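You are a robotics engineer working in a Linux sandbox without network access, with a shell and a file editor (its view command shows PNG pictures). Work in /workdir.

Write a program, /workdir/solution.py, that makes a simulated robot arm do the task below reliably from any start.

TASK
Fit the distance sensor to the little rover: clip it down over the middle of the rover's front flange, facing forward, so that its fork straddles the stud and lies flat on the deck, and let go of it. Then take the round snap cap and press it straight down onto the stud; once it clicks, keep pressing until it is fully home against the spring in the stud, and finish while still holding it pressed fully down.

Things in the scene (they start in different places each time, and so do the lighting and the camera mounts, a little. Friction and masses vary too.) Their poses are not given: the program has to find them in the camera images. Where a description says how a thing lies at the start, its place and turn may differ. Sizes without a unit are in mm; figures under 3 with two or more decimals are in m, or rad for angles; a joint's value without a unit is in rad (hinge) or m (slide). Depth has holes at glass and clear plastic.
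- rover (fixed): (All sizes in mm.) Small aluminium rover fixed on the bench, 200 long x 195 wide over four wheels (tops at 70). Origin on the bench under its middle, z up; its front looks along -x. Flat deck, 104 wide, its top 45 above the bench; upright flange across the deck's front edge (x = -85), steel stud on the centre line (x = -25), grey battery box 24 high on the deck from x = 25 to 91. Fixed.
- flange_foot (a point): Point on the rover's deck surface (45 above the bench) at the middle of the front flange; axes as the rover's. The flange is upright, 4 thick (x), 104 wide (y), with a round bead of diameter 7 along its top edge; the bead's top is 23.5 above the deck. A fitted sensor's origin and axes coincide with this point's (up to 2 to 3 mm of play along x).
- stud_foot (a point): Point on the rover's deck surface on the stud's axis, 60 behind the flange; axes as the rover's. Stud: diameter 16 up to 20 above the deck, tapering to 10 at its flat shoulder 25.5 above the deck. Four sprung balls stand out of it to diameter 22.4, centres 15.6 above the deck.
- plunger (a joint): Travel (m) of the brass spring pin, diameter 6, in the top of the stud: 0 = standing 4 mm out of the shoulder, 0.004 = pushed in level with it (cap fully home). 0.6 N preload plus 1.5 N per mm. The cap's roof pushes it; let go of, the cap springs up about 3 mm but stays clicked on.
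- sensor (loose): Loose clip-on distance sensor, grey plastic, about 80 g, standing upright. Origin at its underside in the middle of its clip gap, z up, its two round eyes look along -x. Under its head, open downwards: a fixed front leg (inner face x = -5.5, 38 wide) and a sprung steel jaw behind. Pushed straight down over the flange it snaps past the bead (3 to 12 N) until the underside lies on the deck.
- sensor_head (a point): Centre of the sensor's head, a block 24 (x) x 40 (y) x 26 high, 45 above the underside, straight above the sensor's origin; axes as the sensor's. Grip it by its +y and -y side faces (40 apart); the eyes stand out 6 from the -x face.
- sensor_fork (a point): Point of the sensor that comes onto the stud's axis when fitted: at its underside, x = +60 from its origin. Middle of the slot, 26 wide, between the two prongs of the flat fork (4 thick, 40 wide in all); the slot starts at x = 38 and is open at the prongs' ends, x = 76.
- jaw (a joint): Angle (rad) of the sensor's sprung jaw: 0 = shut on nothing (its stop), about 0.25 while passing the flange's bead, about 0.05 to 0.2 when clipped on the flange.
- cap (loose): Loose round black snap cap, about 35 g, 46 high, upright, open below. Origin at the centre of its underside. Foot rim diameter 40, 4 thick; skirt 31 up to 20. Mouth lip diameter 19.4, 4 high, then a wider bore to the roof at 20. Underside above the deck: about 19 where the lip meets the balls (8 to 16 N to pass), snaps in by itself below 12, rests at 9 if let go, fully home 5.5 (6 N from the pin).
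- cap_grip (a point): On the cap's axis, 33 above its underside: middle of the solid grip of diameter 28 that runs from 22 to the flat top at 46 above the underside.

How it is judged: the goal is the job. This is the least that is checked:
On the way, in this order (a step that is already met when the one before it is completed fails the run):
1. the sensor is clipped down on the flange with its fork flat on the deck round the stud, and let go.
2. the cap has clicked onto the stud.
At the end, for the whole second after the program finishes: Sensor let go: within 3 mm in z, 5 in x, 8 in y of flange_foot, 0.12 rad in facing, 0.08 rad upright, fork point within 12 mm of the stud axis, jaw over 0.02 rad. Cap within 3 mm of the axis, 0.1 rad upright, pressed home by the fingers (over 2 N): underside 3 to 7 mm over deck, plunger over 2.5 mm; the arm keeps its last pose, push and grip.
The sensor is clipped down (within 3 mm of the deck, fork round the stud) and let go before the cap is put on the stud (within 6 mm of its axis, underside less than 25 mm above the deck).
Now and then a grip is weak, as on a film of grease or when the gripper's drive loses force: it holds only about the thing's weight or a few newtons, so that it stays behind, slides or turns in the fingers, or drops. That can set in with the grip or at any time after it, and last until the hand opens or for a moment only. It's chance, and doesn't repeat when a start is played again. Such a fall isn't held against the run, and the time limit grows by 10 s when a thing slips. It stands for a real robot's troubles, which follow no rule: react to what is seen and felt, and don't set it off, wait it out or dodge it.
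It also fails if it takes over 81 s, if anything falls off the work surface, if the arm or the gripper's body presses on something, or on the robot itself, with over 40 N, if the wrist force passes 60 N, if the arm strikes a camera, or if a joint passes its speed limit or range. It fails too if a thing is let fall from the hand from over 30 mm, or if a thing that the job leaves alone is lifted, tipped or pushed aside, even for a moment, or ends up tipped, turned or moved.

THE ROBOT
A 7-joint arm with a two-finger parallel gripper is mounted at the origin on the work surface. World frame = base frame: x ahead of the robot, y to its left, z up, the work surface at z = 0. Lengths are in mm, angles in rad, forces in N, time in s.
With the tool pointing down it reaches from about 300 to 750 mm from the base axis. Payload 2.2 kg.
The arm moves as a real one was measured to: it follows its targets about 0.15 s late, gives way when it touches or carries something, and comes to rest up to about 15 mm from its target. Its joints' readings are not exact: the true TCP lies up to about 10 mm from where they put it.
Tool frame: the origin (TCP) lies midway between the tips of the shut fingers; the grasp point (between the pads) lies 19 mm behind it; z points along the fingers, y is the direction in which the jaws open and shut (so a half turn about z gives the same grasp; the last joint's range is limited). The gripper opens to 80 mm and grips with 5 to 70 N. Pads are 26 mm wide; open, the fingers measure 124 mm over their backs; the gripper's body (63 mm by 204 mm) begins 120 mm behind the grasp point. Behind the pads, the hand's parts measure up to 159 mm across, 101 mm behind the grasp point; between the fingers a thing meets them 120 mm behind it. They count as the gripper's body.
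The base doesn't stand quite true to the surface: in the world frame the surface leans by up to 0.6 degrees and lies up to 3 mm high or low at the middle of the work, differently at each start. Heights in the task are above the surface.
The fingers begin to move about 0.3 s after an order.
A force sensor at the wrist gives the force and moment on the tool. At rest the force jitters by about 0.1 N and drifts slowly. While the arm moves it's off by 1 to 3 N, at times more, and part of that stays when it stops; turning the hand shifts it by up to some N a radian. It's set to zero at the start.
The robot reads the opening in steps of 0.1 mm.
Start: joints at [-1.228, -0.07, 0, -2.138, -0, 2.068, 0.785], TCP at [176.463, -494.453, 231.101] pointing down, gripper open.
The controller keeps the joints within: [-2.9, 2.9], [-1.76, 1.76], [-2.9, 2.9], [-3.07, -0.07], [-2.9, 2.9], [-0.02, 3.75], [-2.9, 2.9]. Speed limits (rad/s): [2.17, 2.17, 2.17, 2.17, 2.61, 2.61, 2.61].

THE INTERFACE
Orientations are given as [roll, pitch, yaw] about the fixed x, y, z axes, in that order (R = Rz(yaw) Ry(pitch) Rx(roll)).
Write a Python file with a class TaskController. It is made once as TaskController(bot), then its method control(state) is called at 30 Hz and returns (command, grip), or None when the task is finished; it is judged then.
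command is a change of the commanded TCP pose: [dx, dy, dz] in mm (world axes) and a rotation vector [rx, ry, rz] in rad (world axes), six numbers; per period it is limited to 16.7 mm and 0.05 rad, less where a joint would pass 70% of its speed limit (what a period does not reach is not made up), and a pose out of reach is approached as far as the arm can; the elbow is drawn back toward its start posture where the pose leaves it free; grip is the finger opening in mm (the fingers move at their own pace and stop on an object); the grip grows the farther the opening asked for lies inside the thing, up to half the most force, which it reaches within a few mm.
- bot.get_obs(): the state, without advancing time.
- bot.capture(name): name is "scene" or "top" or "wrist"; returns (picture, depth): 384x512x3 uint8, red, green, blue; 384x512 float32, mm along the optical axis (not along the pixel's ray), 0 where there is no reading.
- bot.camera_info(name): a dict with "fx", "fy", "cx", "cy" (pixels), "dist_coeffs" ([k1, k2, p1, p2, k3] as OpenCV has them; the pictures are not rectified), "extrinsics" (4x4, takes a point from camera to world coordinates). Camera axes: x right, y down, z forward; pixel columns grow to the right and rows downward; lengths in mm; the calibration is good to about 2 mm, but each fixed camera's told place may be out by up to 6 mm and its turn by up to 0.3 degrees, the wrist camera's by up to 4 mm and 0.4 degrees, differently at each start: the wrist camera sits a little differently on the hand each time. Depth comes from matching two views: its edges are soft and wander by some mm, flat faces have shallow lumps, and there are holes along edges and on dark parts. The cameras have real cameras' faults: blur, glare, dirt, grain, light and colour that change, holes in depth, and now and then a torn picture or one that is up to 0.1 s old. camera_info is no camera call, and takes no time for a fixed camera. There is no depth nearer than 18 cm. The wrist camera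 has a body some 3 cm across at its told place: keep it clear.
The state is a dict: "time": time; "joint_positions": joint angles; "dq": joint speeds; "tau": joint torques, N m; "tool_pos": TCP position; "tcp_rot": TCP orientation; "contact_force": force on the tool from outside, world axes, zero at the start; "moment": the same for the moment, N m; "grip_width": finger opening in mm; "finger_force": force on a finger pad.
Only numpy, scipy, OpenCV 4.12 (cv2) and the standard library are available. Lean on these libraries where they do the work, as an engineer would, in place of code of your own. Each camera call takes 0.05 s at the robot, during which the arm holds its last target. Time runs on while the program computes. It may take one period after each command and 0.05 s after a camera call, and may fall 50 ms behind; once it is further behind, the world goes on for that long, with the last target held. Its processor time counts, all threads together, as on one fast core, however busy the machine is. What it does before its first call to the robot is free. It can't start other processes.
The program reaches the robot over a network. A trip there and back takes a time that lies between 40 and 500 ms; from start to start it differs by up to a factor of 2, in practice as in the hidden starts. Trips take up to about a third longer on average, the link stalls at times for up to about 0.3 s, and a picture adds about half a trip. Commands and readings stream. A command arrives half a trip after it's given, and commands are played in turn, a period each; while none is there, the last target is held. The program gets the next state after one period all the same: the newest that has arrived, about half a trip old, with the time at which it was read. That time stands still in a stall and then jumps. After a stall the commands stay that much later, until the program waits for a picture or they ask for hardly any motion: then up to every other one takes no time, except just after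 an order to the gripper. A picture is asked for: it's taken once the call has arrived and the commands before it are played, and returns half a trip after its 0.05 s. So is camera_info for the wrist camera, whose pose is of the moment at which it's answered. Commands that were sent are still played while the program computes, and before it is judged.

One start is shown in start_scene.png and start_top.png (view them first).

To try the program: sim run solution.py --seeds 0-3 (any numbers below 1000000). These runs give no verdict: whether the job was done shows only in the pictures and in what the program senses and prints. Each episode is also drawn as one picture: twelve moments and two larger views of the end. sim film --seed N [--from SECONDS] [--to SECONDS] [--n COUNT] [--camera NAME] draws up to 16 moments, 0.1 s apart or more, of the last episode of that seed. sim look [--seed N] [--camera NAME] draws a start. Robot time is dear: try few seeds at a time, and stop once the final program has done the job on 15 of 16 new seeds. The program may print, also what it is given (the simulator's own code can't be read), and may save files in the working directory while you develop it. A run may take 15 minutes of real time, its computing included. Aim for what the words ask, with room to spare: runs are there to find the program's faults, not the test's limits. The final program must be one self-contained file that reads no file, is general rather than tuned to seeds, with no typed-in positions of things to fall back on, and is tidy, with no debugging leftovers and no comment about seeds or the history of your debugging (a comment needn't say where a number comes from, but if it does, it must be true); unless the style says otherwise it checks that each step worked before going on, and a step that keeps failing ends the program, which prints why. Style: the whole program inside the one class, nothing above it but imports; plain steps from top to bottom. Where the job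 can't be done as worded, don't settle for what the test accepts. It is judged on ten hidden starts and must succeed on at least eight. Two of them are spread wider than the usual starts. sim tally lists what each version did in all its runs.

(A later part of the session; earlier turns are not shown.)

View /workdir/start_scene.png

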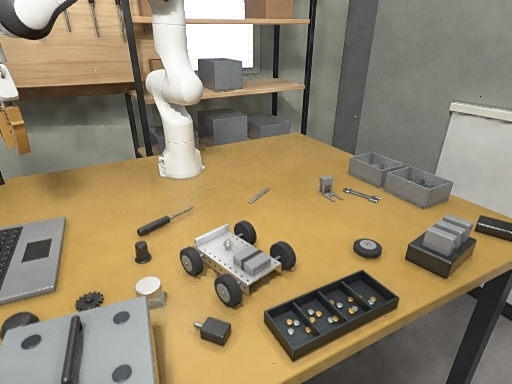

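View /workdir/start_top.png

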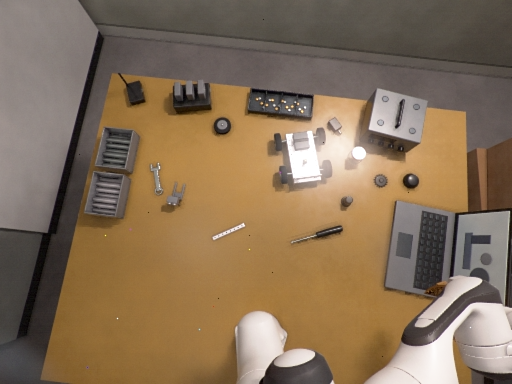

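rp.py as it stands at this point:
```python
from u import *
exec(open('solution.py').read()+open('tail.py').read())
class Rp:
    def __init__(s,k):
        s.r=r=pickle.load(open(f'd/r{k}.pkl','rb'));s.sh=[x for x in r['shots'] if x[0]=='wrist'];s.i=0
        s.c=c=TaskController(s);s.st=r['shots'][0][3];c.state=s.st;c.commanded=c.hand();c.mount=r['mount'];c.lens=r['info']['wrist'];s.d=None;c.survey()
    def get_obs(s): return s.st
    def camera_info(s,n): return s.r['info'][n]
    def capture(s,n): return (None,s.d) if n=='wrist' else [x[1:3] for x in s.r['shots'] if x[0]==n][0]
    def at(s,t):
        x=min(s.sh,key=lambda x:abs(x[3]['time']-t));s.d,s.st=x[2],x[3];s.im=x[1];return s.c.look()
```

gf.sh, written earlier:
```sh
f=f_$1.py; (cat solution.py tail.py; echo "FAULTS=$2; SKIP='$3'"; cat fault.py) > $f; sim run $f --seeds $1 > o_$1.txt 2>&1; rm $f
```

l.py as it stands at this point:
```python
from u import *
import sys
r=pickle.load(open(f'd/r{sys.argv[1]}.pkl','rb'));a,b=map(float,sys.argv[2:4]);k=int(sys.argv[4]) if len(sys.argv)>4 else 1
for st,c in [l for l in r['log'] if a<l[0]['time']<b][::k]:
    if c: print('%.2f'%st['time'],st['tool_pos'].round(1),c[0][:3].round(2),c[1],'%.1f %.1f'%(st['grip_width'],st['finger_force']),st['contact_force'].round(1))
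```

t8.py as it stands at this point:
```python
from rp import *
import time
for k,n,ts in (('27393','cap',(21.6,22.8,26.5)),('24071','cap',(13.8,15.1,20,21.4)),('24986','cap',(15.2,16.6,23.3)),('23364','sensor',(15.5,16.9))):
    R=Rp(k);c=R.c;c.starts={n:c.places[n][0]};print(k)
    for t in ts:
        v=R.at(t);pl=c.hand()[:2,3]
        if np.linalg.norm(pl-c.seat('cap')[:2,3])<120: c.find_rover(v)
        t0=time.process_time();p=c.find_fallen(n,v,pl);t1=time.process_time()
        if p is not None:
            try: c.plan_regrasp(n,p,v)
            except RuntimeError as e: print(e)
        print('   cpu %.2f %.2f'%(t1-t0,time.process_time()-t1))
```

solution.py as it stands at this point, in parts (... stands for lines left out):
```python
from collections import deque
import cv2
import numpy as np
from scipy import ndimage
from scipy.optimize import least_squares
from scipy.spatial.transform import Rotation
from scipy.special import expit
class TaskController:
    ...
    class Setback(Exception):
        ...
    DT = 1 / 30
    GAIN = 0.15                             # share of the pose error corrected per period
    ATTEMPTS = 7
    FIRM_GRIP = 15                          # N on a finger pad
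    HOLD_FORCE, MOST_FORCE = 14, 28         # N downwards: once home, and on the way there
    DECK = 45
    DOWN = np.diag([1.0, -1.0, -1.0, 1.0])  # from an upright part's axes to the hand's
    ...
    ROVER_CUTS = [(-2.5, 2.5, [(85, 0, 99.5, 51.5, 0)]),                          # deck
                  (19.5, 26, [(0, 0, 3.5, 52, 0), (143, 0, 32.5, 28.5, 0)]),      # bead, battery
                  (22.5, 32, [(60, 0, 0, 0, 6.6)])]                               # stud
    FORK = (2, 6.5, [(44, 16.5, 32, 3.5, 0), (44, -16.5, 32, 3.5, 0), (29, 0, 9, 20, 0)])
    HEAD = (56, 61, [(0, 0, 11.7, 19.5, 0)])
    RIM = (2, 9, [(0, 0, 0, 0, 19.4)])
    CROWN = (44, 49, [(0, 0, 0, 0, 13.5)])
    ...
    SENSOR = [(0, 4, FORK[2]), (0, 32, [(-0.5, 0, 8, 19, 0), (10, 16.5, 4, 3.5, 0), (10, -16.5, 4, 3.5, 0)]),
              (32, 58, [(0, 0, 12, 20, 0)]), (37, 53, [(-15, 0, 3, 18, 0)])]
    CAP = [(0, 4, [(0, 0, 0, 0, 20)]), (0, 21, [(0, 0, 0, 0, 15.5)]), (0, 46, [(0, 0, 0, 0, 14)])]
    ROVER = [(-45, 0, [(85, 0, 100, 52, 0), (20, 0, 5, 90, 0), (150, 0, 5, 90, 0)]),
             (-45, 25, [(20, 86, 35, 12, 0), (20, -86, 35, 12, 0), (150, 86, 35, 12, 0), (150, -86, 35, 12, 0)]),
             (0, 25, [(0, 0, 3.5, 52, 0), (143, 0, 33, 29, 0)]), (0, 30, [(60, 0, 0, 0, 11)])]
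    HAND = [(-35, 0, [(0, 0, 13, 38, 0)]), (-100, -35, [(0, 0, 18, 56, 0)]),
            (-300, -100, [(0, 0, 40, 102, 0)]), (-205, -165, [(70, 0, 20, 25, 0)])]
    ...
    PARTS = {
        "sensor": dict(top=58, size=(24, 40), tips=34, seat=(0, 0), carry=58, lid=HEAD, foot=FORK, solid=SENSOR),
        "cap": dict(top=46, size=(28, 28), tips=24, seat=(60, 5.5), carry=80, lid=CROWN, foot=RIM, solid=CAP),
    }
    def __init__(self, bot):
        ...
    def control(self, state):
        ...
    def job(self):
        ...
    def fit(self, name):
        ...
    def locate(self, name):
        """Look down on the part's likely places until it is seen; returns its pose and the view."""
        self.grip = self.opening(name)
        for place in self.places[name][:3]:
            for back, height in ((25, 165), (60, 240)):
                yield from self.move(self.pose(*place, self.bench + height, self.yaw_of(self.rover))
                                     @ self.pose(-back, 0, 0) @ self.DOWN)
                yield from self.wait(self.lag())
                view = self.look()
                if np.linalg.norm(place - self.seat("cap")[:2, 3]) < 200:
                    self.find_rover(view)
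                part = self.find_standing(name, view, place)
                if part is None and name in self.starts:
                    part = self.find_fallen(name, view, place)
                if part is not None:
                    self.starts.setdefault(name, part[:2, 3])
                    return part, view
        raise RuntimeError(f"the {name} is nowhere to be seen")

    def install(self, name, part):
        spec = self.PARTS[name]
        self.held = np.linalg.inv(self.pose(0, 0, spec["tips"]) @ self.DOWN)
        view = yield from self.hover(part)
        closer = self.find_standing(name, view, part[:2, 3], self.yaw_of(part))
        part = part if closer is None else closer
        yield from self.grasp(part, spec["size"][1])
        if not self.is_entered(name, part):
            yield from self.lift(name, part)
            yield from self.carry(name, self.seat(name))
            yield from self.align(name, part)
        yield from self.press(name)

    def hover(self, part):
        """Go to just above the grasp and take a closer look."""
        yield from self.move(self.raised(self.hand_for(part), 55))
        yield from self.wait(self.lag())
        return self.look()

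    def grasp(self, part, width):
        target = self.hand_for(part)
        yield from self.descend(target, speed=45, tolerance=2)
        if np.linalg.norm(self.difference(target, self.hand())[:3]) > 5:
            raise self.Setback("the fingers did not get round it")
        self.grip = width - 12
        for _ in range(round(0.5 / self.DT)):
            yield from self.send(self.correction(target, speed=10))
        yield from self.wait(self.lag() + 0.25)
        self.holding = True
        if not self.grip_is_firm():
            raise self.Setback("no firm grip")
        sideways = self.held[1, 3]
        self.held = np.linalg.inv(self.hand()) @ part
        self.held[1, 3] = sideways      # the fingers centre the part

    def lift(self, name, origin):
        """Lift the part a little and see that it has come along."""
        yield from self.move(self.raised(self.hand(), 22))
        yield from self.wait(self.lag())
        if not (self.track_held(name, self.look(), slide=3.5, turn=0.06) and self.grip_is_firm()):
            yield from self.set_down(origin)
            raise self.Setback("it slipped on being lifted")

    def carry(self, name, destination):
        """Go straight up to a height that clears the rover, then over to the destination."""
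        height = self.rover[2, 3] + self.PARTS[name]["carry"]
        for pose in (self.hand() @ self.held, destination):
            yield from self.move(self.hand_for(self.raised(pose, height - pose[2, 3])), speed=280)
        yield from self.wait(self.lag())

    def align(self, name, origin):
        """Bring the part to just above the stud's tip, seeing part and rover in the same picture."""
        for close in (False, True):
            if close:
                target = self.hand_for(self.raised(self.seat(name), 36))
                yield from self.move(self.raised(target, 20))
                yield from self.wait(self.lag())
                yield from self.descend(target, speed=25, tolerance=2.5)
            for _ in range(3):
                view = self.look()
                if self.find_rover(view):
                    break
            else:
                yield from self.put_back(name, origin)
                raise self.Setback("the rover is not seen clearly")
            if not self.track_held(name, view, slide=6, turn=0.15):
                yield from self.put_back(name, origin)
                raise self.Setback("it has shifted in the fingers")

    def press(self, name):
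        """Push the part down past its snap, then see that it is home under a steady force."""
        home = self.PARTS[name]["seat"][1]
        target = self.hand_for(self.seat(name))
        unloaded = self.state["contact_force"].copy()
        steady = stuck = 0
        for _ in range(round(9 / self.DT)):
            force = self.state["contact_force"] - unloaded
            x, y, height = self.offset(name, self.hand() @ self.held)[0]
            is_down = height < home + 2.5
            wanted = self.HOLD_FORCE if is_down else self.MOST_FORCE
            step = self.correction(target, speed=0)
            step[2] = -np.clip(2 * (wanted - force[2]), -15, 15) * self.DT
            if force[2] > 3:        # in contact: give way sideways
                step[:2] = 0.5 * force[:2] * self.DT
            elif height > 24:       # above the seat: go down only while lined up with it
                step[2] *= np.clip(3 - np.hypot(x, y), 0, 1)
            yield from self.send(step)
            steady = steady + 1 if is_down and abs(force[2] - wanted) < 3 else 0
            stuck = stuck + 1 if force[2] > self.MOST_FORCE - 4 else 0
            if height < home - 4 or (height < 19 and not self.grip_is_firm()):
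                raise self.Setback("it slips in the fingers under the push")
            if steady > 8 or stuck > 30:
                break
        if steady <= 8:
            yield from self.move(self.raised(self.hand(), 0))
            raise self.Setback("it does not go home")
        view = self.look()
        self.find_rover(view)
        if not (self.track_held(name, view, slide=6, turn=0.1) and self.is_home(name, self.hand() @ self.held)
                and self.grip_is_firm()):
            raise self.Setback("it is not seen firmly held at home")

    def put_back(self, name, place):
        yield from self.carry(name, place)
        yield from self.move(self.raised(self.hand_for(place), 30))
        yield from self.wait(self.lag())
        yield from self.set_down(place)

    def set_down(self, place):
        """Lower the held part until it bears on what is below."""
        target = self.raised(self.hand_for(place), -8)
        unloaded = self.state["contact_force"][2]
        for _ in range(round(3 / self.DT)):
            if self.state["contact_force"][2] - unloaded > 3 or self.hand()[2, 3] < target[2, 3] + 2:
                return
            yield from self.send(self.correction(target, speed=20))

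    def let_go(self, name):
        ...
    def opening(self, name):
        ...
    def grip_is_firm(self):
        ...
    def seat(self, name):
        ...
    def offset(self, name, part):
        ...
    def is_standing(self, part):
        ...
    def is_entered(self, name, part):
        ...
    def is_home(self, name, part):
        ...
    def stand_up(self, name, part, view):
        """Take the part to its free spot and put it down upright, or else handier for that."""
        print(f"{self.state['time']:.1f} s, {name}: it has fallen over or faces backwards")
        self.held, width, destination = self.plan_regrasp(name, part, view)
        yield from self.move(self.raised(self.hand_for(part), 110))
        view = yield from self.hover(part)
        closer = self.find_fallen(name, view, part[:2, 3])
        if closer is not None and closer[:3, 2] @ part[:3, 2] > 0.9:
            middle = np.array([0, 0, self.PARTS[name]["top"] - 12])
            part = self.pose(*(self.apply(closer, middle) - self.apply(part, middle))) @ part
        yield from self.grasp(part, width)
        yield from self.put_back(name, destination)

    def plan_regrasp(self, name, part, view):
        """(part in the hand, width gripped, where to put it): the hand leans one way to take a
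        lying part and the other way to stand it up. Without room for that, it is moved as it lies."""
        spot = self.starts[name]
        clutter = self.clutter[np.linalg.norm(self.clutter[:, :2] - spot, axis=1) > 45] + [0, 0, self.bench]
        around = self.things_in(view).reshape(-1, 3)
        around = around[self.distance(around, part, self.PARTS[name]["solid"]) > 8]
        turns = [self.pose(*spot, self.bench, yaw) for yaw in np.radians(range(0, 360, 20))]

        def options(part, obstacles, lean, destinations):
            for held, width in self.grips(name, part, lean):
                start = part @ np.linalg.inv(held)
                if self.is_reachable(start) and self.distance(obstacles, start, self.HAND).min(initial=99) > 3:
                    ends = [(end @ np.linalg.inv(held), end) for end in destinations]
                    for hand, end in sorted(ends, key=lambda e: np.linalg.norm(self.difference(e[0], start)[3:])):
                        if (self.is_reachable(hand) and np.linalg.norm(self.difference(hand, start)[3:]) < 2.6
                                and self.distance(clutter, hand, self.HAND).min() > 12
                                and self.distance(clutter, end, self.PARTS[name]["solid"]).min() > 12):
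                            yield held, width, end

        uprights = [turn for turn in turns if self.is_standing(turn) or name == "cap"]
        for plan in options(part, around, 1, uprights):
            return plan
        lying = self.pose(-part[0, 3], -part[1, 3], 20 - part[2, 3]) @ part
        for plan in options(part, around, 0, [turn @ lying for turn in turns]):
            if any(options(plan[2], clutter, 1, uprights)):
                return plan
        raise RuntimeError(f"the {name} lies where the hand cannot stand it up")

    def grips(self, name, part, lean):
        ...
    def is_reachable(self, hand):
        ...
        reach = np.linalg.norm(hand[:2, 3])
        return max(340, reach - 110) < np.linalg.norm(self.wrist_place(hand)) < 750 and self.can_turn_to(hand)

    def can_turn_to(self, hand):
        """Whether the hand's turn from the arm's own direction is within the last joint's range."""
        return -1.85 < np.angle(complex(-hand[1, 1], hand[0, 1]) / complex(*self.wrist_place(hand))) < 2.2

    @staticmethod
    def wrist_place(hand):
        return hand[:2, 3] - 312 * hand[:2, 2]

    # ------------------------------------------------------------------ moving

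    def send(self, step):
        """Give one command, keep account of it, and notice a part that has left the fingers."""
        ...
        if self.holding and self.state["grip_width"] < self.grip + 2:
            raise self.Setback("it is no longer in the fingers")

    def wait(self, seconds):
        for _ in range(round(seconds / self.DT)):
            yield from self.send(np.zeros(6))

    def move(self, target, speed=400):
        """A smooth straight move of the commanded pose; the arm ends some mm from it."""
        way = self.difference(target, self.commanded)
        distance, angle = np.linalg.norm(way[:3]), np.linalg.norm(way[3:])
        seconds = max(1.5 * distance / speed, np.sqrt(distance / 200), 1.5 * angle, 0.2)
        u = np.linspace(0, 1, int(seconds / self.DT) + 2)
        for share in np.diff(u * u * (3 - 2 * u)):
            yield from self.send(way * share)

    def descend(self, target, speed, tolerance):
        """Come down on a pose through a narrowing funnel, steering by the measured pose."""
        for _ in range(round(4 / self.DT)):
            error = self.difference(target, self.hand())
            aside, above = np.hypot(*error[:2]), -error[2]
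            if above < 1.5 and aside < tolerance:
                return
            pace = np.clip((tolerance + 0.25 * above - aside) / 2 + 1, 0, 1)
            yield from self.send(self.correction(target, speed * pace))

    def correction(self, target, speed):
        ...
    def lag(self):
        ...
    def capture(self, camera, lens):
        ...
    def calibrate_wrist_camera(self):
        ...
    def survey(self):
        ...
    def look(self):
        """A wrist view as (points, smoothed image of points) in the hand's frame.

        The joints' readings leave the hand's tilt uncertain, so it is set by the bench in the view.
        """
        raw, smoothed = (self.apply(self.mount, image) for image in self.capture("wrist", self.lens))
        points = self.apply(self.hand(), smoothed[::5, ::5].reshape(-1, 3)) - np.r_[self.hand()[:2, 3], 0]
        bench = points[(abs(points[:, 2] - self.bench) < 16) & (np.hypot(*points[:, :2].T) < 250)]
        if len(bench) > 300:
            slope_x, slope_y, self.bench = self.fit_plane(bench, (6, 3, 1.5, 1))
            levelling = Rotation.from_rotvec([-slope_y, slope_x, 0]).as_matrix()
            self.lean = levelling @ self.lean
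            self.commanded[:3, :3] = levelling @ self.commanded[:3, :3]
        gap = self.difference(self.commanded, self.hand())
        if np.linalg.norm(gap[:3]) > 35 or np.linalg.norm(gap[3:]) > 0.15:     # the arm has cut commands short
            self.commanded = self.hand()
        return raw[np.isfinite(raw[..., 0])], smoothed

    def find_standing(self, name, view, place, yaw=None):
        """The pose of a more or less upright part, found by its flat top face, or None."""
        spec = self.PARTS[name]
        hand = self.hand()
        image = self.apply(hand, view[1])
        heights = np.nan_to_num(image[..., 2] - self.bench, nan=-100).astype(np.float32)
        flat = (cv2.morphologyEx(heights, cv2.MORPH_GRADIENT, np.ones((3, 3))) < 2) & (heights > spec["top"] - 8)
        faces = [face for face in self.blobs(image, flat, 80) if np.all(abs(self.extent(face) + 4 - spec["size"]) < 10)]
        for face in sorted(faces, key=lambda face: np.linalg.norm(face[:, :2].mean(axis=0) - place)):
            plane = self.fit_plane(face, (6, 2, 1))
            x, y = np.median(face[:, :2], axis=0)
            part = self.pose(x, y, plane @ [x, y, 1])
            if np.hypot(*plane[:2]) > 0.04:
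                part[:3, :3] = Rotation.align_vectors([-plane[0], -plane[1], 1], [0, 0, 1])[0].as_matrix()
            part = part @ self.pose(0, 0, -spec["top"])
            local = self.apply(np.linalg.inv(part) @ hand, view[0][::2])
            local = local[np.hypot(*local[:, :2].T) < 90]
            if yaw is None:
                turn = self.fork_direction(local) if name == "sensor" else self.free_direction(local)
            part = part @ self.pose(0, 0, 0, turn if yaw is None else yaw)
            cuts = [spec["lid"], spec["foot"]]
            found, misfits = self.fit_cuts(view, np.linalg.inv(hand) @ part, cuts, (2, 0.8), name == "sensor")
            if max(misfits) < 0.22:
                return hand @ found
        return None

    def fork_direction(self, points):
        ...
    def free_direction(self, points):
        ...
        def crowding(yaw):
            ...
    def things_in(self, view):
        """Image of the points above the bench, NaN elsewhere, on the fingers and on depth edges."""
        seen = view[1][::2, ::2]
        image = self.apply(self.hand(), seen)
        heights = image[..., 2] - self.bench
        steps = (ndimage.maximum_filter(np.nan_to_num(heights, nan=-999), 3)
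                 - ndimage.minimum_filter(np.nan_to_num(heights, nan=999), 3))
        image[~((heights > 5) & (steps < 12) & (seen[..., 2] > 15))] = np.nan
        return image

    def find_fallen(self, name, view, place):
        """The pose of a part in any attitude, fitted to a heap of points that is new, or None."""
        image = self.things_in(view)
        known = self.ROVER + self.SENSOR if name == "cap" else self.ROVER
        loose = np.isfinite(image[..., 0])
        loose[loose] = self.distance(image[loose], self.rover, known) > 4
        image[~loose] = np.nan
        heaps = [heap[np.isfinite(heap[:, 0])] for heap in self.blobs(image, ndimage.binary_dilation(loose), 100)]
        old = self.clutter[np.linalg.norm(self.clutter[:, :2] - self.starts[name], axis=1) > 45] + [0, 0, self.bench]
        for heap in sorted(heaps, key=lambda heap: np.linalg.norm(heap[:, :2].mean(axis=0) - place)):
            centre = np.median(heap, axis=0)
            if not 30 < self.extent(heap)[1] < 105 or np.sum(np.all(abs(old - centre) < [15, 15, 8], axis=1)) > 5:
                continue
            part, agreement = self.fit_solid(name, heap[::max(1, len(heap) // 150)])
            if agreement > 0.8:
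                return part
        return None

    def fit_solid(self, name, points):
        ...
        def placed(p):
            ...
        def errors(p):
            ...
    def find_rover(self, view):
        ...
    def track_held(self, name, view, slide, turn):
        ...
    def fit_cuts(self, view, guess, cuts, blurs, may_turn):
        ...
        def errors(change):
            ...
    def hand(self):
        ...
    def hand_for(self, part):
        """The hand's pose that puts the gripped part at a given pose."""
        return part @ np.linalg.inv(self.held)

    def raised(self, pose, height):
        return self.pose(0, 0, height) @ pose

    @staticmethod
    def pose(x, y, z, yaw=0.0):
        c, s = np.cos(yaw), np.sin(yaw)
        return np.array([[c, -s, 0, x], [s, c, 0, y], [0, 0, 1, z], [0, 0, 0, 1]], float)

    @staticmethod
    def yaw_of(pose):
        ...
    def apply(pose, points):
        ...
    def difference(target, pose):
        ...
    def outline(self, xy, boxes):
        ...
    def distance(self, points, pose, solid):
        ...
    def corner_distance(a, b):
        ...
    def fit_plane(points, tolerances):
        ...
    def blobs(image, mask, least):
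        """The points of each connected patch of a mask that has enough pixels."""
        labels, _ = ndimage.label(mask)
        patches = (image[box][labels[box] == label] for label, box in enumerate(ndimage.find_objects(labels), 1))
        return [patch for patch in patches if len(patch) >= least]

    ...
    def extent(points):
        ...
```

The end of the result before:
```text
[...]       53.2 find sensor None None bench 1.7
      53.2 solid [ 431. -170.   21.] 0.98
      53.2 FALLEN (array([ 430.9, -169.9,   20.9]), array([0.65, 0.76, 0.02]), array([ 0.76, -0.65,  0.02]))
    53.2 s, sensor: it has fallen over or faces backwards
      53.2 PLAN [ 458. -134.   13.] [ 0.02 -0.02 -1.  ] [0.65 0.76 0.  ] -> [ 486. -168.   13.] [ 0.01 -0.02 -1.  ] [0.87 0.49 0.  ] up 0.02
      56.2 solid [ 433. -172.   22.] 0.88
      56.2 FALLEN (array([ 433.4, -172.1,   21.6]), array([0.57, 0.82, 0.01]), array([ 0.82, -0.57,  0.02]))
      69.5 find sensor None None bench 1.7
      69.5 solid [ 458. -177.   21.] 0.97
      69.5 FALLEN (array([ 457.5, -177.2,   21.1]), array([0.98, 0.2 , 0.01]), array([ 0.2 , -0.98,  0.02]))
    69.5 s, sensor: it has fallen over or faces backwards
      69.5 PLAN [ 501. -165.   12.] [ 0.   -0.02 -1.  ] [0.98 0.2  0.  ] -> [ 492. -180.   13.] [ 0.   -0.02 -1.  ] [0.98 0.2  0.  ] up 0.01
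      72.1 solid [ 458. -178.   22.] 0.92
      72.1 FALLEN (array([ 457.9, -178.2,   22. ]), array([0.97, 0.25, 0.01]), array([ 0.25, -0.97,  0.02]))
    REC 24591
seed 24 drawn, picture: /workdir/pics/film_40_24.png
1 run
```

```bash
cd /workdir; sim film --seed 24 --from 16.5 --to 32 --n 16 --camera wrist; python3 l.py 24591 13.8 34.5 12
```

```bash
cd /workdir; sleep 8; ls -t pics | head -3; cp pics/$(ls -t pics | grep part_ | head -1) m.png
```

View /workdir/m.png

```text
picture: /workdir/pics/part_2_24.png
14.29 [437.2 -88.7 165.6] [-0.03 -0.35 -0.09] 66 66.0 0.0 [ 0.1 -0.1 -0. ]
14.69 [435.4 -91.5 165.2] [-0.22 -2.5  -0.63] 66 66.0 0.0 [0.5 0.5 0.2]
15.09 [ 428.9 -115.2  162. ] [-0.32 -3.53 -0.9 ] 66 66.0 0.0 [0.9 0.5 0.1]
15.50 [ 424.  -158.   149.1] [-0.31 -3.44 -0.87] 66 66.0 0.0 [0.9 0.5 0.1]
15.89 [ 418.3 -200.3  134.7] [-0.2  -2.22 -0.56] 66 66.0 0.0 [ 0.5 -0.6 -0. ]
16.29 [ 414.8 -230.7  124.3] [ 0.   -0.   -0.62] 66 66.0 0.0 [ 0.  -0.3 -0.5]
16.68 [ 416.  -237.3  119.6] [ 0.   -0.   -3.52] 66 66.0 0.0 [-0.4  0.3  1. ]
17.08 [ 412.9 -230.8   73. ] [0. 0. 0.] 66 66.0 0.0 [ 0.1 -0.2 -2.1]
18.37 [ 418.  -230.8   73.3] [ 0.08 -0.07 -1.5 ] 66 66.0 0.0 [-0.2  0.3 -0.2]
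18.76 [ 418.2 -232.    57.7] [ 0.08 -0.04 -1.5 ] 66 66.0 0.0 [ 0.4 -0.1  0. ]
19.16 [ 418.7 -232.2   40.4] [ 0.03 -0.01 -0.96] 66 66.0 0.0 [ 0.2 -0.3  0.3]
19.56 [ 418.5 -231.8   24.5] [ 0.06 -0.06 -0.13] 66 66.0 0.0 [ 0.1  0.5 -0.3]
19.95 [ 418.9 -232.1   22.5] [ 0.02 -0.01 -0.15] 66 66.0 0.0 [-0.  -0.1  0.3]
20.36 [ 418.9 -232.2   20. ] [ 0.02 -0.02 -0.01] 18 66.0 0.0 [ 0.1 -0.2  0.1]
20.76 [ 419.4 -232.6   19.8] [0. 0. 0.] 18 61.2 0.0 [0.2 0.  0.1]
21.12 [ 419.1 -232.6   19.6] [0. 0. 0.] 18 28.0 35.0 [ 0.  -0.1  0.1]
21.56 [ 419.1 -232.7   19.6] [-0.3   0.22  6.06] 18 28.0 35.0 [ 0.1  0.  -0. ]
21.96 [ 423.8 -235.1   23.4] [-0.03  0.02  0.63] 18 28.0 35.0 [ 0.2 -0.4 -2. ]
22.36 [ 427.2 -237.5   95.9] [0.29 0.41 0.48] 18 28.0 35.0 [-0.2  0.1  0.9]
22.76 [ 423.7 -232.3  101.4] [0.47 0.68 0.79] 18 28.0 35.0 [ 0.2 -0.  -1.8]
23.16 [ 432.2 -223.2  112.3] [0.54 0.78 0.91] 18 28.0 35.0 [ 0.3  0.1 -0.2]
23.56 [ 434.4 -210.9  119.5] [0.49 0.71 0.83] 18 28.0 35.0 [-0.3  0.2 -1.1]
23.96 [ 435.  -200.9  127.8] [0.33 0.47 0.55] 18 28.0 34.9 [-0.   0.6 -0.4]
24.35 [ 442.4 -191.1  134.5] [0.04 0.06 0.07] 18 28.0 34.9 [ 0.1  0.3 -1.5]
24.76 [ 443.6 -191.2  140.1] [0. 0. 0.] 18 28.0 34.9 [ 0.1 -0.5 -0.8]
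25.15 [ 443.9 -194.6  142.6] [ 0.    0.   -5.18] 18 28.0 34.9 [ 0.2  0.6 -0.9]
25.56 [ 445.9 -191.7  132.5] [ 0.    0.   -0.59] 18 28.0 34.9 [ 0.3 -0.2  0. ]
25.96 [ 439.7 -191.7  100.3] [ 0.74 -0.36 -0.67] 18 28.0 34.9 [-0.4  0.2 -1.5]
26.35 [ 443.  -189.9   96.8] [ 0.04 -0.61 -0.67] 18 28.0 34.9 [-0.1  0.4 -0.8]
26.76 [ 443.9 -193.5   90.3] [ 0.04  0.18 -0.67] 18 28.0 34.9 [ 0.4  0.5 -1. ]
27.16 [ 445.8 -198.4   85.2] [-0.04  0.25 -0.67] 18 28.0 34.9 [ 0.1  0.3 -1. ]
27.57 [ 445.7 -195.8   77.4] [ 0.    0.   -0.67] 18 28.0 34.9 [-0.2  0.3 -0.8]
27.96 [ 445.  -194.3   69.5] [ 0.03  0.   -0.67] 18 28.0 34.9 [-0.2  0.3 -1.3]
28.36 [ 445.  -194.3   65. ] [ 0.03 -0.07 -0.67] 18 28.0 34.9 [ 0.2  0.5 -0.7]
28.76 [ 444.7 -194.3   56.8] [ 0.03  0.01 -0.67] 18 28.0 34.9 [-0.3  0.5 -1.2]
29.12 [ 444.2 -194.7   49.1] [-0.71  0.16  4.34] 18 28.0 34.9 [ 0.   0.5 -1.1]
29.56 [ 446.7 -199.2   50.5] [0. 0. 0.] 66 28.0 35.0 [-0.6  1.5 -3.7]
29.96 [ 451.5 -200.    83.9] [0. 0. 0.] 66 28.0 35.0 [ 0.4  0.8 -1. ]
30.33 [ 448.2 -197.2   80.7] [-0.    0.    6.37] 66 54.4 0.0 [ 0.2  0.5 -0. ]
30.76 [ 449.5 -201.4   95.1] [-0.    0.    0.61] 66 66.0 0.0 [-0.6  0.4 -2.3]
31.15 [ 451.2 -201.2  169.5] [-0.21  0.03  0.15] 66 66.0 0.0 [0.4 0.3 1.1]
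31.56 [ 446.4 -198.9  177.5] [-0.36  0.04  0.24] 66 66.0 0.0 [ 0.4  0.7 -0.5]
31.97 [ 436.1 -201.4  183.5] [-0.42  0.05  0.29] 66 66.0 0.0 [ 0.3  0.5 -0.3]
32.36 [ 430.7 -204.2  185.8] [-0.4   0.05  0.27] 66 66.0 0.0 [-0.1  0.1  0.1]
32.75 [ 428.8 -203.3  186.2] [-0.31  0.04  0.21] 66 66.0 0.0 [-0.7  0.6 -0.1]
33.16 [ 425.3 -201.9  188.4] [-0.13  0.02  0.09] 66 66.0 0.0 [0.5 0.1 0.2]
33.56 [ 423.5 -200.4  188.2] [0. 0. 0.] 66 66.0 0.0 [ 0.5 -0.4  0.1]
```

```text
part_2_24.png
film_39_23.png
film_40_24.png
```

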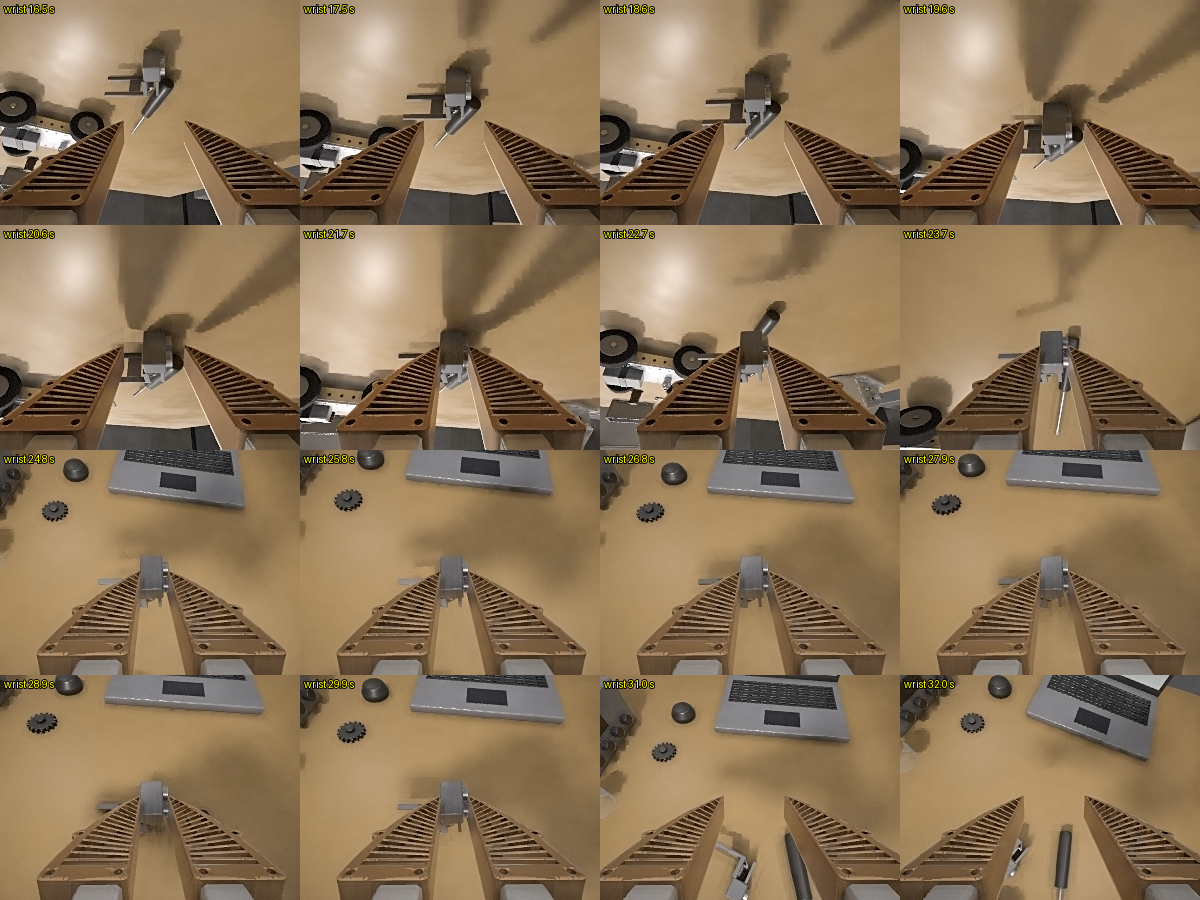

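```bash
cd /workdir; python3 - <<'E'
s=open('solution.py').read()
def rep(a,b):
    global s
    assert s.count(a)==1,(s.count(a),a)
    s=s.replace(a,b)
def between(a,b,new):
    global s
    i=s.index(a);j=s.index(b,i);s=s[:i]+new+s[j:]
between("                yield from self.move(self.pose(*place","                if np.linalg.norm(place - self.seat",'''                above = self.pose(*place, self.bench + height, self.yaw_of(self.rover))
                view = yield from self.look_from(above @ self.pose(-back, 0, 0) @ self.DOWN)
''')
rep("self.find_standing(name, view, place)","self.find_standing(name, view, place, 300)")
rep("self.find_fallen(name, view, place)","self.find_fallen(name, view, place, 300)")
between("    def install(self","    def grasp(",'''    def install(self, name, part):
        """Take a closer look, grasp the part and press it home, by way of above unless it is in its seat."""
        spec = self.PARTS[name]
        self.held = np.linalg.inv(self.pose(0, 0, spec["tips"]) @ self.DOWN)
        view = yield from self.look_from(self.raised(self.hand_for(part), 55))
        closer = self.find_standing(name, view, part[:2, 3], 40, self.yaw_of(part))
        part = part if closer is None else closer
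        yield from self.grasp(part, spec["size"][1])
        if not self.is_entered(name, part):
            yield from self.lift(name, part)
            yield from self.align(name, part)
        yield from self.press(name)

''')
between("    def lift(self","    def press(",'''    def lift(self, name, origin):
        """Lift the part a little and see that it has come along."""
        view = yield from self.look_from(self.raised(self.hand(), 22))
        if not (self.track_held(name, view, slide=3.5, turn=0.06) and self.grip_is_firm()):
            yield from self.set_down(origin)
            raise self.Setback("it slipped on being lifted")

    def carry(self, name, destination):
        """Go straight up to a height that clears the rover, then over the destination, and look."""
        height = self.bench + self.DECK + self.PARTS[name]["carry"]
        up, over = (self.hand_for(self.raised(pose, height - pose[2, 3]))
                    for pose in (self.hand() @ self.held, destination))
        yield from self.move(up, speed=280)
        return (yield from self.look_from(over, speed=280))

    def align(self, name, origin):
        """Bring the part to just above the stud's tip, seeing part and rover in the same picture."""
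        view = yield from self.carry(name, self.seat(name))
        yield from self.check_both(name, origin, view)
        target = self.hand_for(self.raised(self.seat(name), 36))
        yield from self.move(self.raised(target, 20))
        yield from self.pause()
        yield from self.descend(target, speed=25, tolerance=2.5)
        yield from self.check_both(name, origin, self.look())

    def check_both(self, name, origin, view):
        """Measure the rover and the held part, in up to three pictures, or else put the part back."""
        for picture in range(3):
            view = self.look() if picture else view
            if self.track_held(name, view, slide=6, turn=0.15) and self.find_rover(view):
                return
            yield from self.wait(self.DT)
        yield from self.put_back(name, origin)
        raise self.Setback("it has shifted in the fingers, or the rover is not seen clearly")

''')
rep('''        if steady <= 8:
            yield from self.move(self.raised(self.hand(), 0))
            raise''','''        if steady <= 8:
            raise''')
rep('''        yield from self.move(self.raised(self.hand_for(place), 30))
        yield from self.wait(self.lag())
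''','''        yield from self.move(self.raised(self.hand_for(place), 25))
        yield from self.pause()
''')
rep("range(round(3 / self.DT))","range(round(4 / self.DT))")
rep('''        view = yield from self.hover(part)
        closer = self.find_fallen(name, view, part[:2, 3])
''','''        view = yield from self.look_from(self.raised(self.hand_for(part), 55))
        closer = self.find_fallen(name, view, part[:2, 3], 60)
''')
rep("def options(part, obstacles, lean, destinations):","def options(part, obstacles, room, lean, destinations):")
rep("start, self.HAND).min(initial=99) > 3","start, self.HAND).min(initial=99) > room")
rep("options(part, around, 1, uprights)","options(part, around, 3, 1, uprights)")
rep("options(part, around, 0, [turn","options(part, around, 3, 0, [turn")
rep("options(plan[2], clutter, 1, uprights)","options(plan[2], clutter, 25, 1, uprights)")
rep("        yield from self.wait(self.lag() + 0.25)\n","        yield from self.wait(self.lag() + 0.25)\n")
rep('''    def move(self''','''    def pause(self):
        """Wait until the readings show the end of the last move."""
        until = self.clock
        while self.state["time"] < until + self.lag():
            yield from self.wait(self.DT)

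    def look_from(self, target, speed=400):
        """Move to a pose and take a view there, making up for commands that the arm cut short."""
        for _ in range(3):
            yield from self.move(target, speed)
            yield from self.pause()
            view = self.look()
            gap = self.difference(self.commanded, self.hand())
            if np.linalg.norm(gap[:3]) < 18 and np.linalg.norm(gap[3:]) < 0.09:
                return view
            self.commanded = self.hand()
        raise RuntimeError(f"the arm does not reach {target[:3, 3].round()}")

    def move(self''')
between("        gap = self.difference(self.commanded, self.hand())\n        if np.linalg.norm(gap[:3]) > 35","        return raw[","")
rep("def find_standing(self, name, view, place, yaw=None)","def find_standing(self, name, view, place, radius, yaw=None)")
rep("def find_fallen(self, name, view, place)","def find_fallen(self, name, view, place, radius)")
between("        heights = np.nan_to_num(image[..., 2] - self.bench, nan=-100)","            plane = self.fit_plane(face",'''        heights = image[..., 2] - self.bench
        flat = (self.unevenness(heights) < 2) & (heights > spec["top"] - 8)
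        gaps = np.isnan(heights) & ndimage.binary_dilation(flat, iterations=3)
        for face in self.nearest(self.blobs(image, flat | gaps, 80), place, radius):
            if np.any(abs(self.extent(face) + 4 - spec["size"]) > 10):
                continue
''')
rep("            if max(misfits) < 0.22:\n                return hand @ found","            if sum(misfits) < 0.45:\n                return hand @ found")
between("        steps = (ndimage.maximum_filter","        return image\n",'''        image[~((heights > 5) & (self.unevenness(heights) < 12) & (seen[..., 2] > 15))] = np.nan
''')
between("        heaps = [heap","        old = self.clutter","")
rep("sorted(heaps, key=lambda heap: np.linalg.norm(heap[:, :2].mean(axis=0) - place))","self.nearest(self.blobs(image, ndimage.binary_dilation(loose), 70), place, radius)")
between('''        """The points of each connected patch''','''    @staticmethod
    def extent''','''        """The points of each connected patch of a mask that has enough of them."""
        labels, _ = ndimage.label(mask)
        labels[np.isnan(image[..., 0])] = 0
        patches = (image[box][labels[box] == label] for label, box in enumerate(ndimage.find_objects(labels), 1) if box)
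        return [patch for patch in patches if len(patch) >= least]

    @staticmethod
    def nearest(blobs, place, radius):
        """The blobs within a radius of a place, nearest first."""
        distances = [np.linalg.norm(blob[:, :2].mean(axis=0) - place) for blob in blobs]
        return [blobs[i] for i in np.argsort(distances) if distances[i] < radius]

    @staticmethod
    def unevenness(heights):
        """The range of heights among each pixel's neighbours, leaving out holes."""
        around = np.ones((3, 3))
        return cv2.dilate(np.nan_to_num(heights, nan=-999), around) - cv2.erode(np.nan_to_num(heights, nan=999), around)

''')
open('solution.py','w').write(s)
E
cat > t10.py <<'E'
from rp import *
import time
for k in '27276 25699 23665 24417 26676 24198 25813 25656 24993 27651 26755 22261 27710 24071'.split():
    R=Rp(k);c=R.c;ps=c._p;c._p=lambda *a:None;out=[]
    for x in R.sh[1:]:
        if x[3]['finger_force']>0: continue
        n='cap' if x[3]['grip_width']<60 else 'sensor'
        v=R.at(x[3]['time']);t=time.process_time();r=c.find_standing(n,v,c.hand()[:2,3],300);out.append(f'{n[0]}{"+" if r is not None else "-"}{c._m} {time.process_time()-t:.2f}')
    print(k,*out)
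E
OMP_NUM_THREADS=1 python3 t10.py; sed -i 's/p=c.find_fallen(n,v,pl)/p=c.find_fallen(n,v,pl,300)/' t8.py; echo "import sys" >/dev/null
sh gf.sh 23 "[('cap','carry',0.4,'drop')]" sensor & sh gf.sh 24 "[('sensor','carry',0.6,'drop')]" cap & wait; cat o_23.txt o_24.txt | grep -vE "rover True|solid"
```

```text
27276 s+[0.07 0.08] 0.10 s+[0.06 0.05] 0.09 s+[0.06 0.06] 0.08 c+[0.07 0.11] 0.04 c+[0.05 0.13] 0.04
25699 s+[0.09 0.07] 0.12 s+[0.05 0.05] 0.12 s-None 0.01 s+[0.09 0.11] 0.08 s+[0.08 0.13] 0.10 s-None 0.01 s+[0.07 0.06] 0.08 s+[0.06 0.05] 0.10 s-None 0.01 s+[0.08 0.07] 0.08 s+[0.08 0.06] 0.08 s-None 0.01 s+[0.07 0.08] 0.08 s+[0.07 0.07] 0.08 s-None 0.01 s+[0.1  0.14] 0.10
23665 s+[0.09 0.06] 0.11 s+[0.06 0.05] 0.14 s+[0.08 0.08] 0.11 s+[0.06 0.05] 0.13 s+[0.06 0.06] 0.12 c+[0.1  0.16] 0.06 c+[0.03 0.1 ] 0.06
24417 s+[0.07 0.07] 0.13 s+[0.04 0.05] 0.14 s+[0.07 0.07] 0.12 c+[0.09 0.08] 0.06 c+[0.04 0.11] 0.07
26676 s+[0.08 0.06] 0.13 s+[0.06 0.06] 0.16 s+[0.05 0.06] 0.11 c+[0.08 0.11] 0.04 c+[0.05 0.1 ] 0.04
24198 s+[0.07 0.08] 0.11 s+[0.06 0.05] 0.10 s+[0.05 0.05] 0.10 c+[0.06 0.15] 0.04 c+[0.03 0.11] 0.04
25813 s+[0.08 0.07] 0.13 s+[0.06 0.05] 0.10 s+[0.06 0.05] 0.09 c+[0.06 0.12] 0.04 c+[0.04 0.09] 0.06
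25656 s+[0.07 0.06] 0.12 s+[0.05 0.05] 0.11 s+[0.1  0.08] 0.11 c+[0.06 0.11] 0.06 c+[0.03 0.11] 0.06
24993 s+[0.08 0.06] 0.13 s+[0.05 0.06] 0.14 s+[0.06 0.06] 0.13 c+[0.04 0.13] 0.06 c+[0.05 0.09] 0.06 c+[0.05 0.13] 0.06 c+[0.06 0.07] 0.07 c+[0.07 0.1 ] 0.06 c+[0.04 0.09] 0.06 c+[0.05 0.06] 0.06 c+[0.04 0.07] 0.06
27651 s+[0.1  0.07] 0.13 s+[0.06 0.06] 0.15 s+[0.07 0.09] 0.13 c+[0.11 0.13] 0.07 c+[0.05 0.09] 0.06
26755 s+[0.1  0.08] 0.12 s+[0.05 0.05] 0.14 s+[0.07 0.07] 0.12 c+[0.08 0.12] 0.05 c+[0.04 0.12] 0.06
22261 s+[0.07 0.08] 0.12 s+[0.07 0.06] 0.14 s+[0.07 0.09] 0.12 c+[0.08 0.12] 0.06 c+[0.04 0.1 ] 0.07 c+[0.05 0.13] 0.06 c+[0.04 0.13] 0.07
27710 s+[0.08 0.07] 0.12 s+[0.06 0.05] 0.15 s+[0.08 0.09] 0.12 c+[0.08 0.12] 0.06 c+[0.04 0.1 ] 0.07
24071 c+[0.06 0.19] 0.06 c+[0.04 0.08] 0.06 c-[0.27 0.39] 0.04 c-None 0.01 c-None 0.02 c-None 0.01 c+[0.08 0.12] 0.06 c+[0.03 0.12] 0.06
seed 23: ran (32.8 s, 0.46 s of it while the program computed)
  peaks (forces smoothed over 0.04 s; joint_speed as a share of its limit): {'wrist_N': 5.22, 'joint_speed': 0.7}
  printed:
    The sensor is clipped on and let go.
      5.0 find cap [452.9, 294.6, 6.3, -0.279, 0.0] [0.09 0.11] bench 6.2
      6.4 find cap [453.6, 295.0, 5.9, -0.279, 0.0] [0.05 0.1 ] bench 5.9
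      11.0 held True [-2.8, -0.3, 23.2, -0.011, 0.011] d [-0.9 -0.3 -0.9] [0.04] off [-122.7  238.4  -18.5]
      11.5 FAULT drop
      11.9 WEAK 10.1 25.8 [467. 297. 130.]
    12.5 s, cap: it is no longer in the fingers
      12.5 firm/open 0.0 16.6 [477. 254. 150.]
      15.3 find cap None None bench 6.4
      15.3 FALLEN (array([483.8, 243.9,  26.4]), array([ 0.35, -0.93, -0.13]), array([0.56, 0.09, 0.83]))
    15.3 s, cap: it has fallen over or faces backwards
      15.3 PLAN [496. 211.  13.] [-0. -0. -1.] [ 0.35 -0.94 -0.  ] -> [423. 312.  13.] [ 0.  0. -1.] [-0.87  0.49 -0.  ] up -0.13
      18.1 FALLEN (array([486.7, 244.1,  27.2]), array([ 0.36, -0.92, -0.14]), array([ 0.75,  0.37, -0.55]))
    Stopped: the arm does not reach [423. 312. 118.]
    REC 24986
seed 23 drawn, picture: /workdir/pics/film_43_23.png
1 run
seed 24: ran (54.13 s, 1.7 s of it while the program computed)
  peaks (forces smoothed over 0.04 s; joint_speed as a share of its limit): {'wrist_N': 14.9, 'joint_speed': 0.71}
  printed:
      3.4 find sensor [448.3, -191.9, 1.8, -0.126, 0.0] [0.06 0.06] bench 1.9
      4.8 find sensor [450.1, -189.9, 1.9, -0.13, 0.0] [0.07 0.05] bench 2.1
      9.3 held True [-0.1, -0.7, 34.5, -0.008, 0.006] d [-0.1 -0.7  0.3] [0.08] off [  17.6 -263.7  -23.9]
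      9.9 FAULT drop
      10.3 WEAK 23.8 38.2 [ 457. -197.  140.]
    10.9 s, sensor: it is no longer in the fingers
      10.9 firm/open 0.0 29.4 [457. -85. 135.]
      13.6 find sensor None [0.31 0.61] bench 2.2
      13.6 FALLEN (array([ 407.6, -192.3,   21.4]), array([ 0.37, -0.93,  0.01]), array([ 0.93,  0.37, -0.02]))
    13.6 s, sensor: it has fallen over or faces backwards
      13.6 PLAN [ 421. -233.   19.] [-0.27  0.65 -0.71] [ 0.25 -0.66 -0.7 ] -> [ 445. -195.   44.] [-0.   -0.7  -0.71] [-0.   -0.71  0.7 ] up 1.0
      17.6 FALLEN None
      33.7 find sensor [448.3, -204.3, 1.6, -0.071, 0.0] [0.08 0.07] bench 1.7
      35.1 find sensor [449.6, -203.3, 1.5, -0.075, 0.0] [0.06 0.06] bench 1.7
      39.5 held True [0.6, -0.4, 34.2, -0.01, 0.003] d [ 0.7 -0.4 -0. ] [0.09] off [  13.7 -262.8  -20.6]
      42.4 held True [0.6, -0.4, 34.1, -0.011, 0.002] d [-0.1 -0.  -0.1] [0.09] off [-3.6 -4.3 61.3]
      45.5 held True [0.6, -0.3, 34.1, -0.011, 0.003] d [0.1 0.1 0. ] [0.09] off [-1.1 -0.3 35.8]
      49.8 held True [0.6, -0.2, 33.9, -0.012, 0.001] d [-0.1  0.1 -0.1] [0.05] off [ 2.2 -0.9 -0.2]
      49.8 HOME True [ 2.2 -0.9 -0.2] 0.004 0.002 F [-2.1 -0.3 14.8]
      49.8 worst entry 0.8
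      52.6 find sensor [444.8, 52.6, 48.8, -0.001, 0.07] [0.07 0.05] bench 3.1
      52.6 HOME True [ 3.4 -3.9  0.6] 0.07 0.004 F [ 0.4  0.  -0. ]
    The sensor is clipped on and let go.
    The cap is held pressed home.
    REC 24591
seed 24 drawn, picture: /workdir/pics/film_42_24.png
1 run
```

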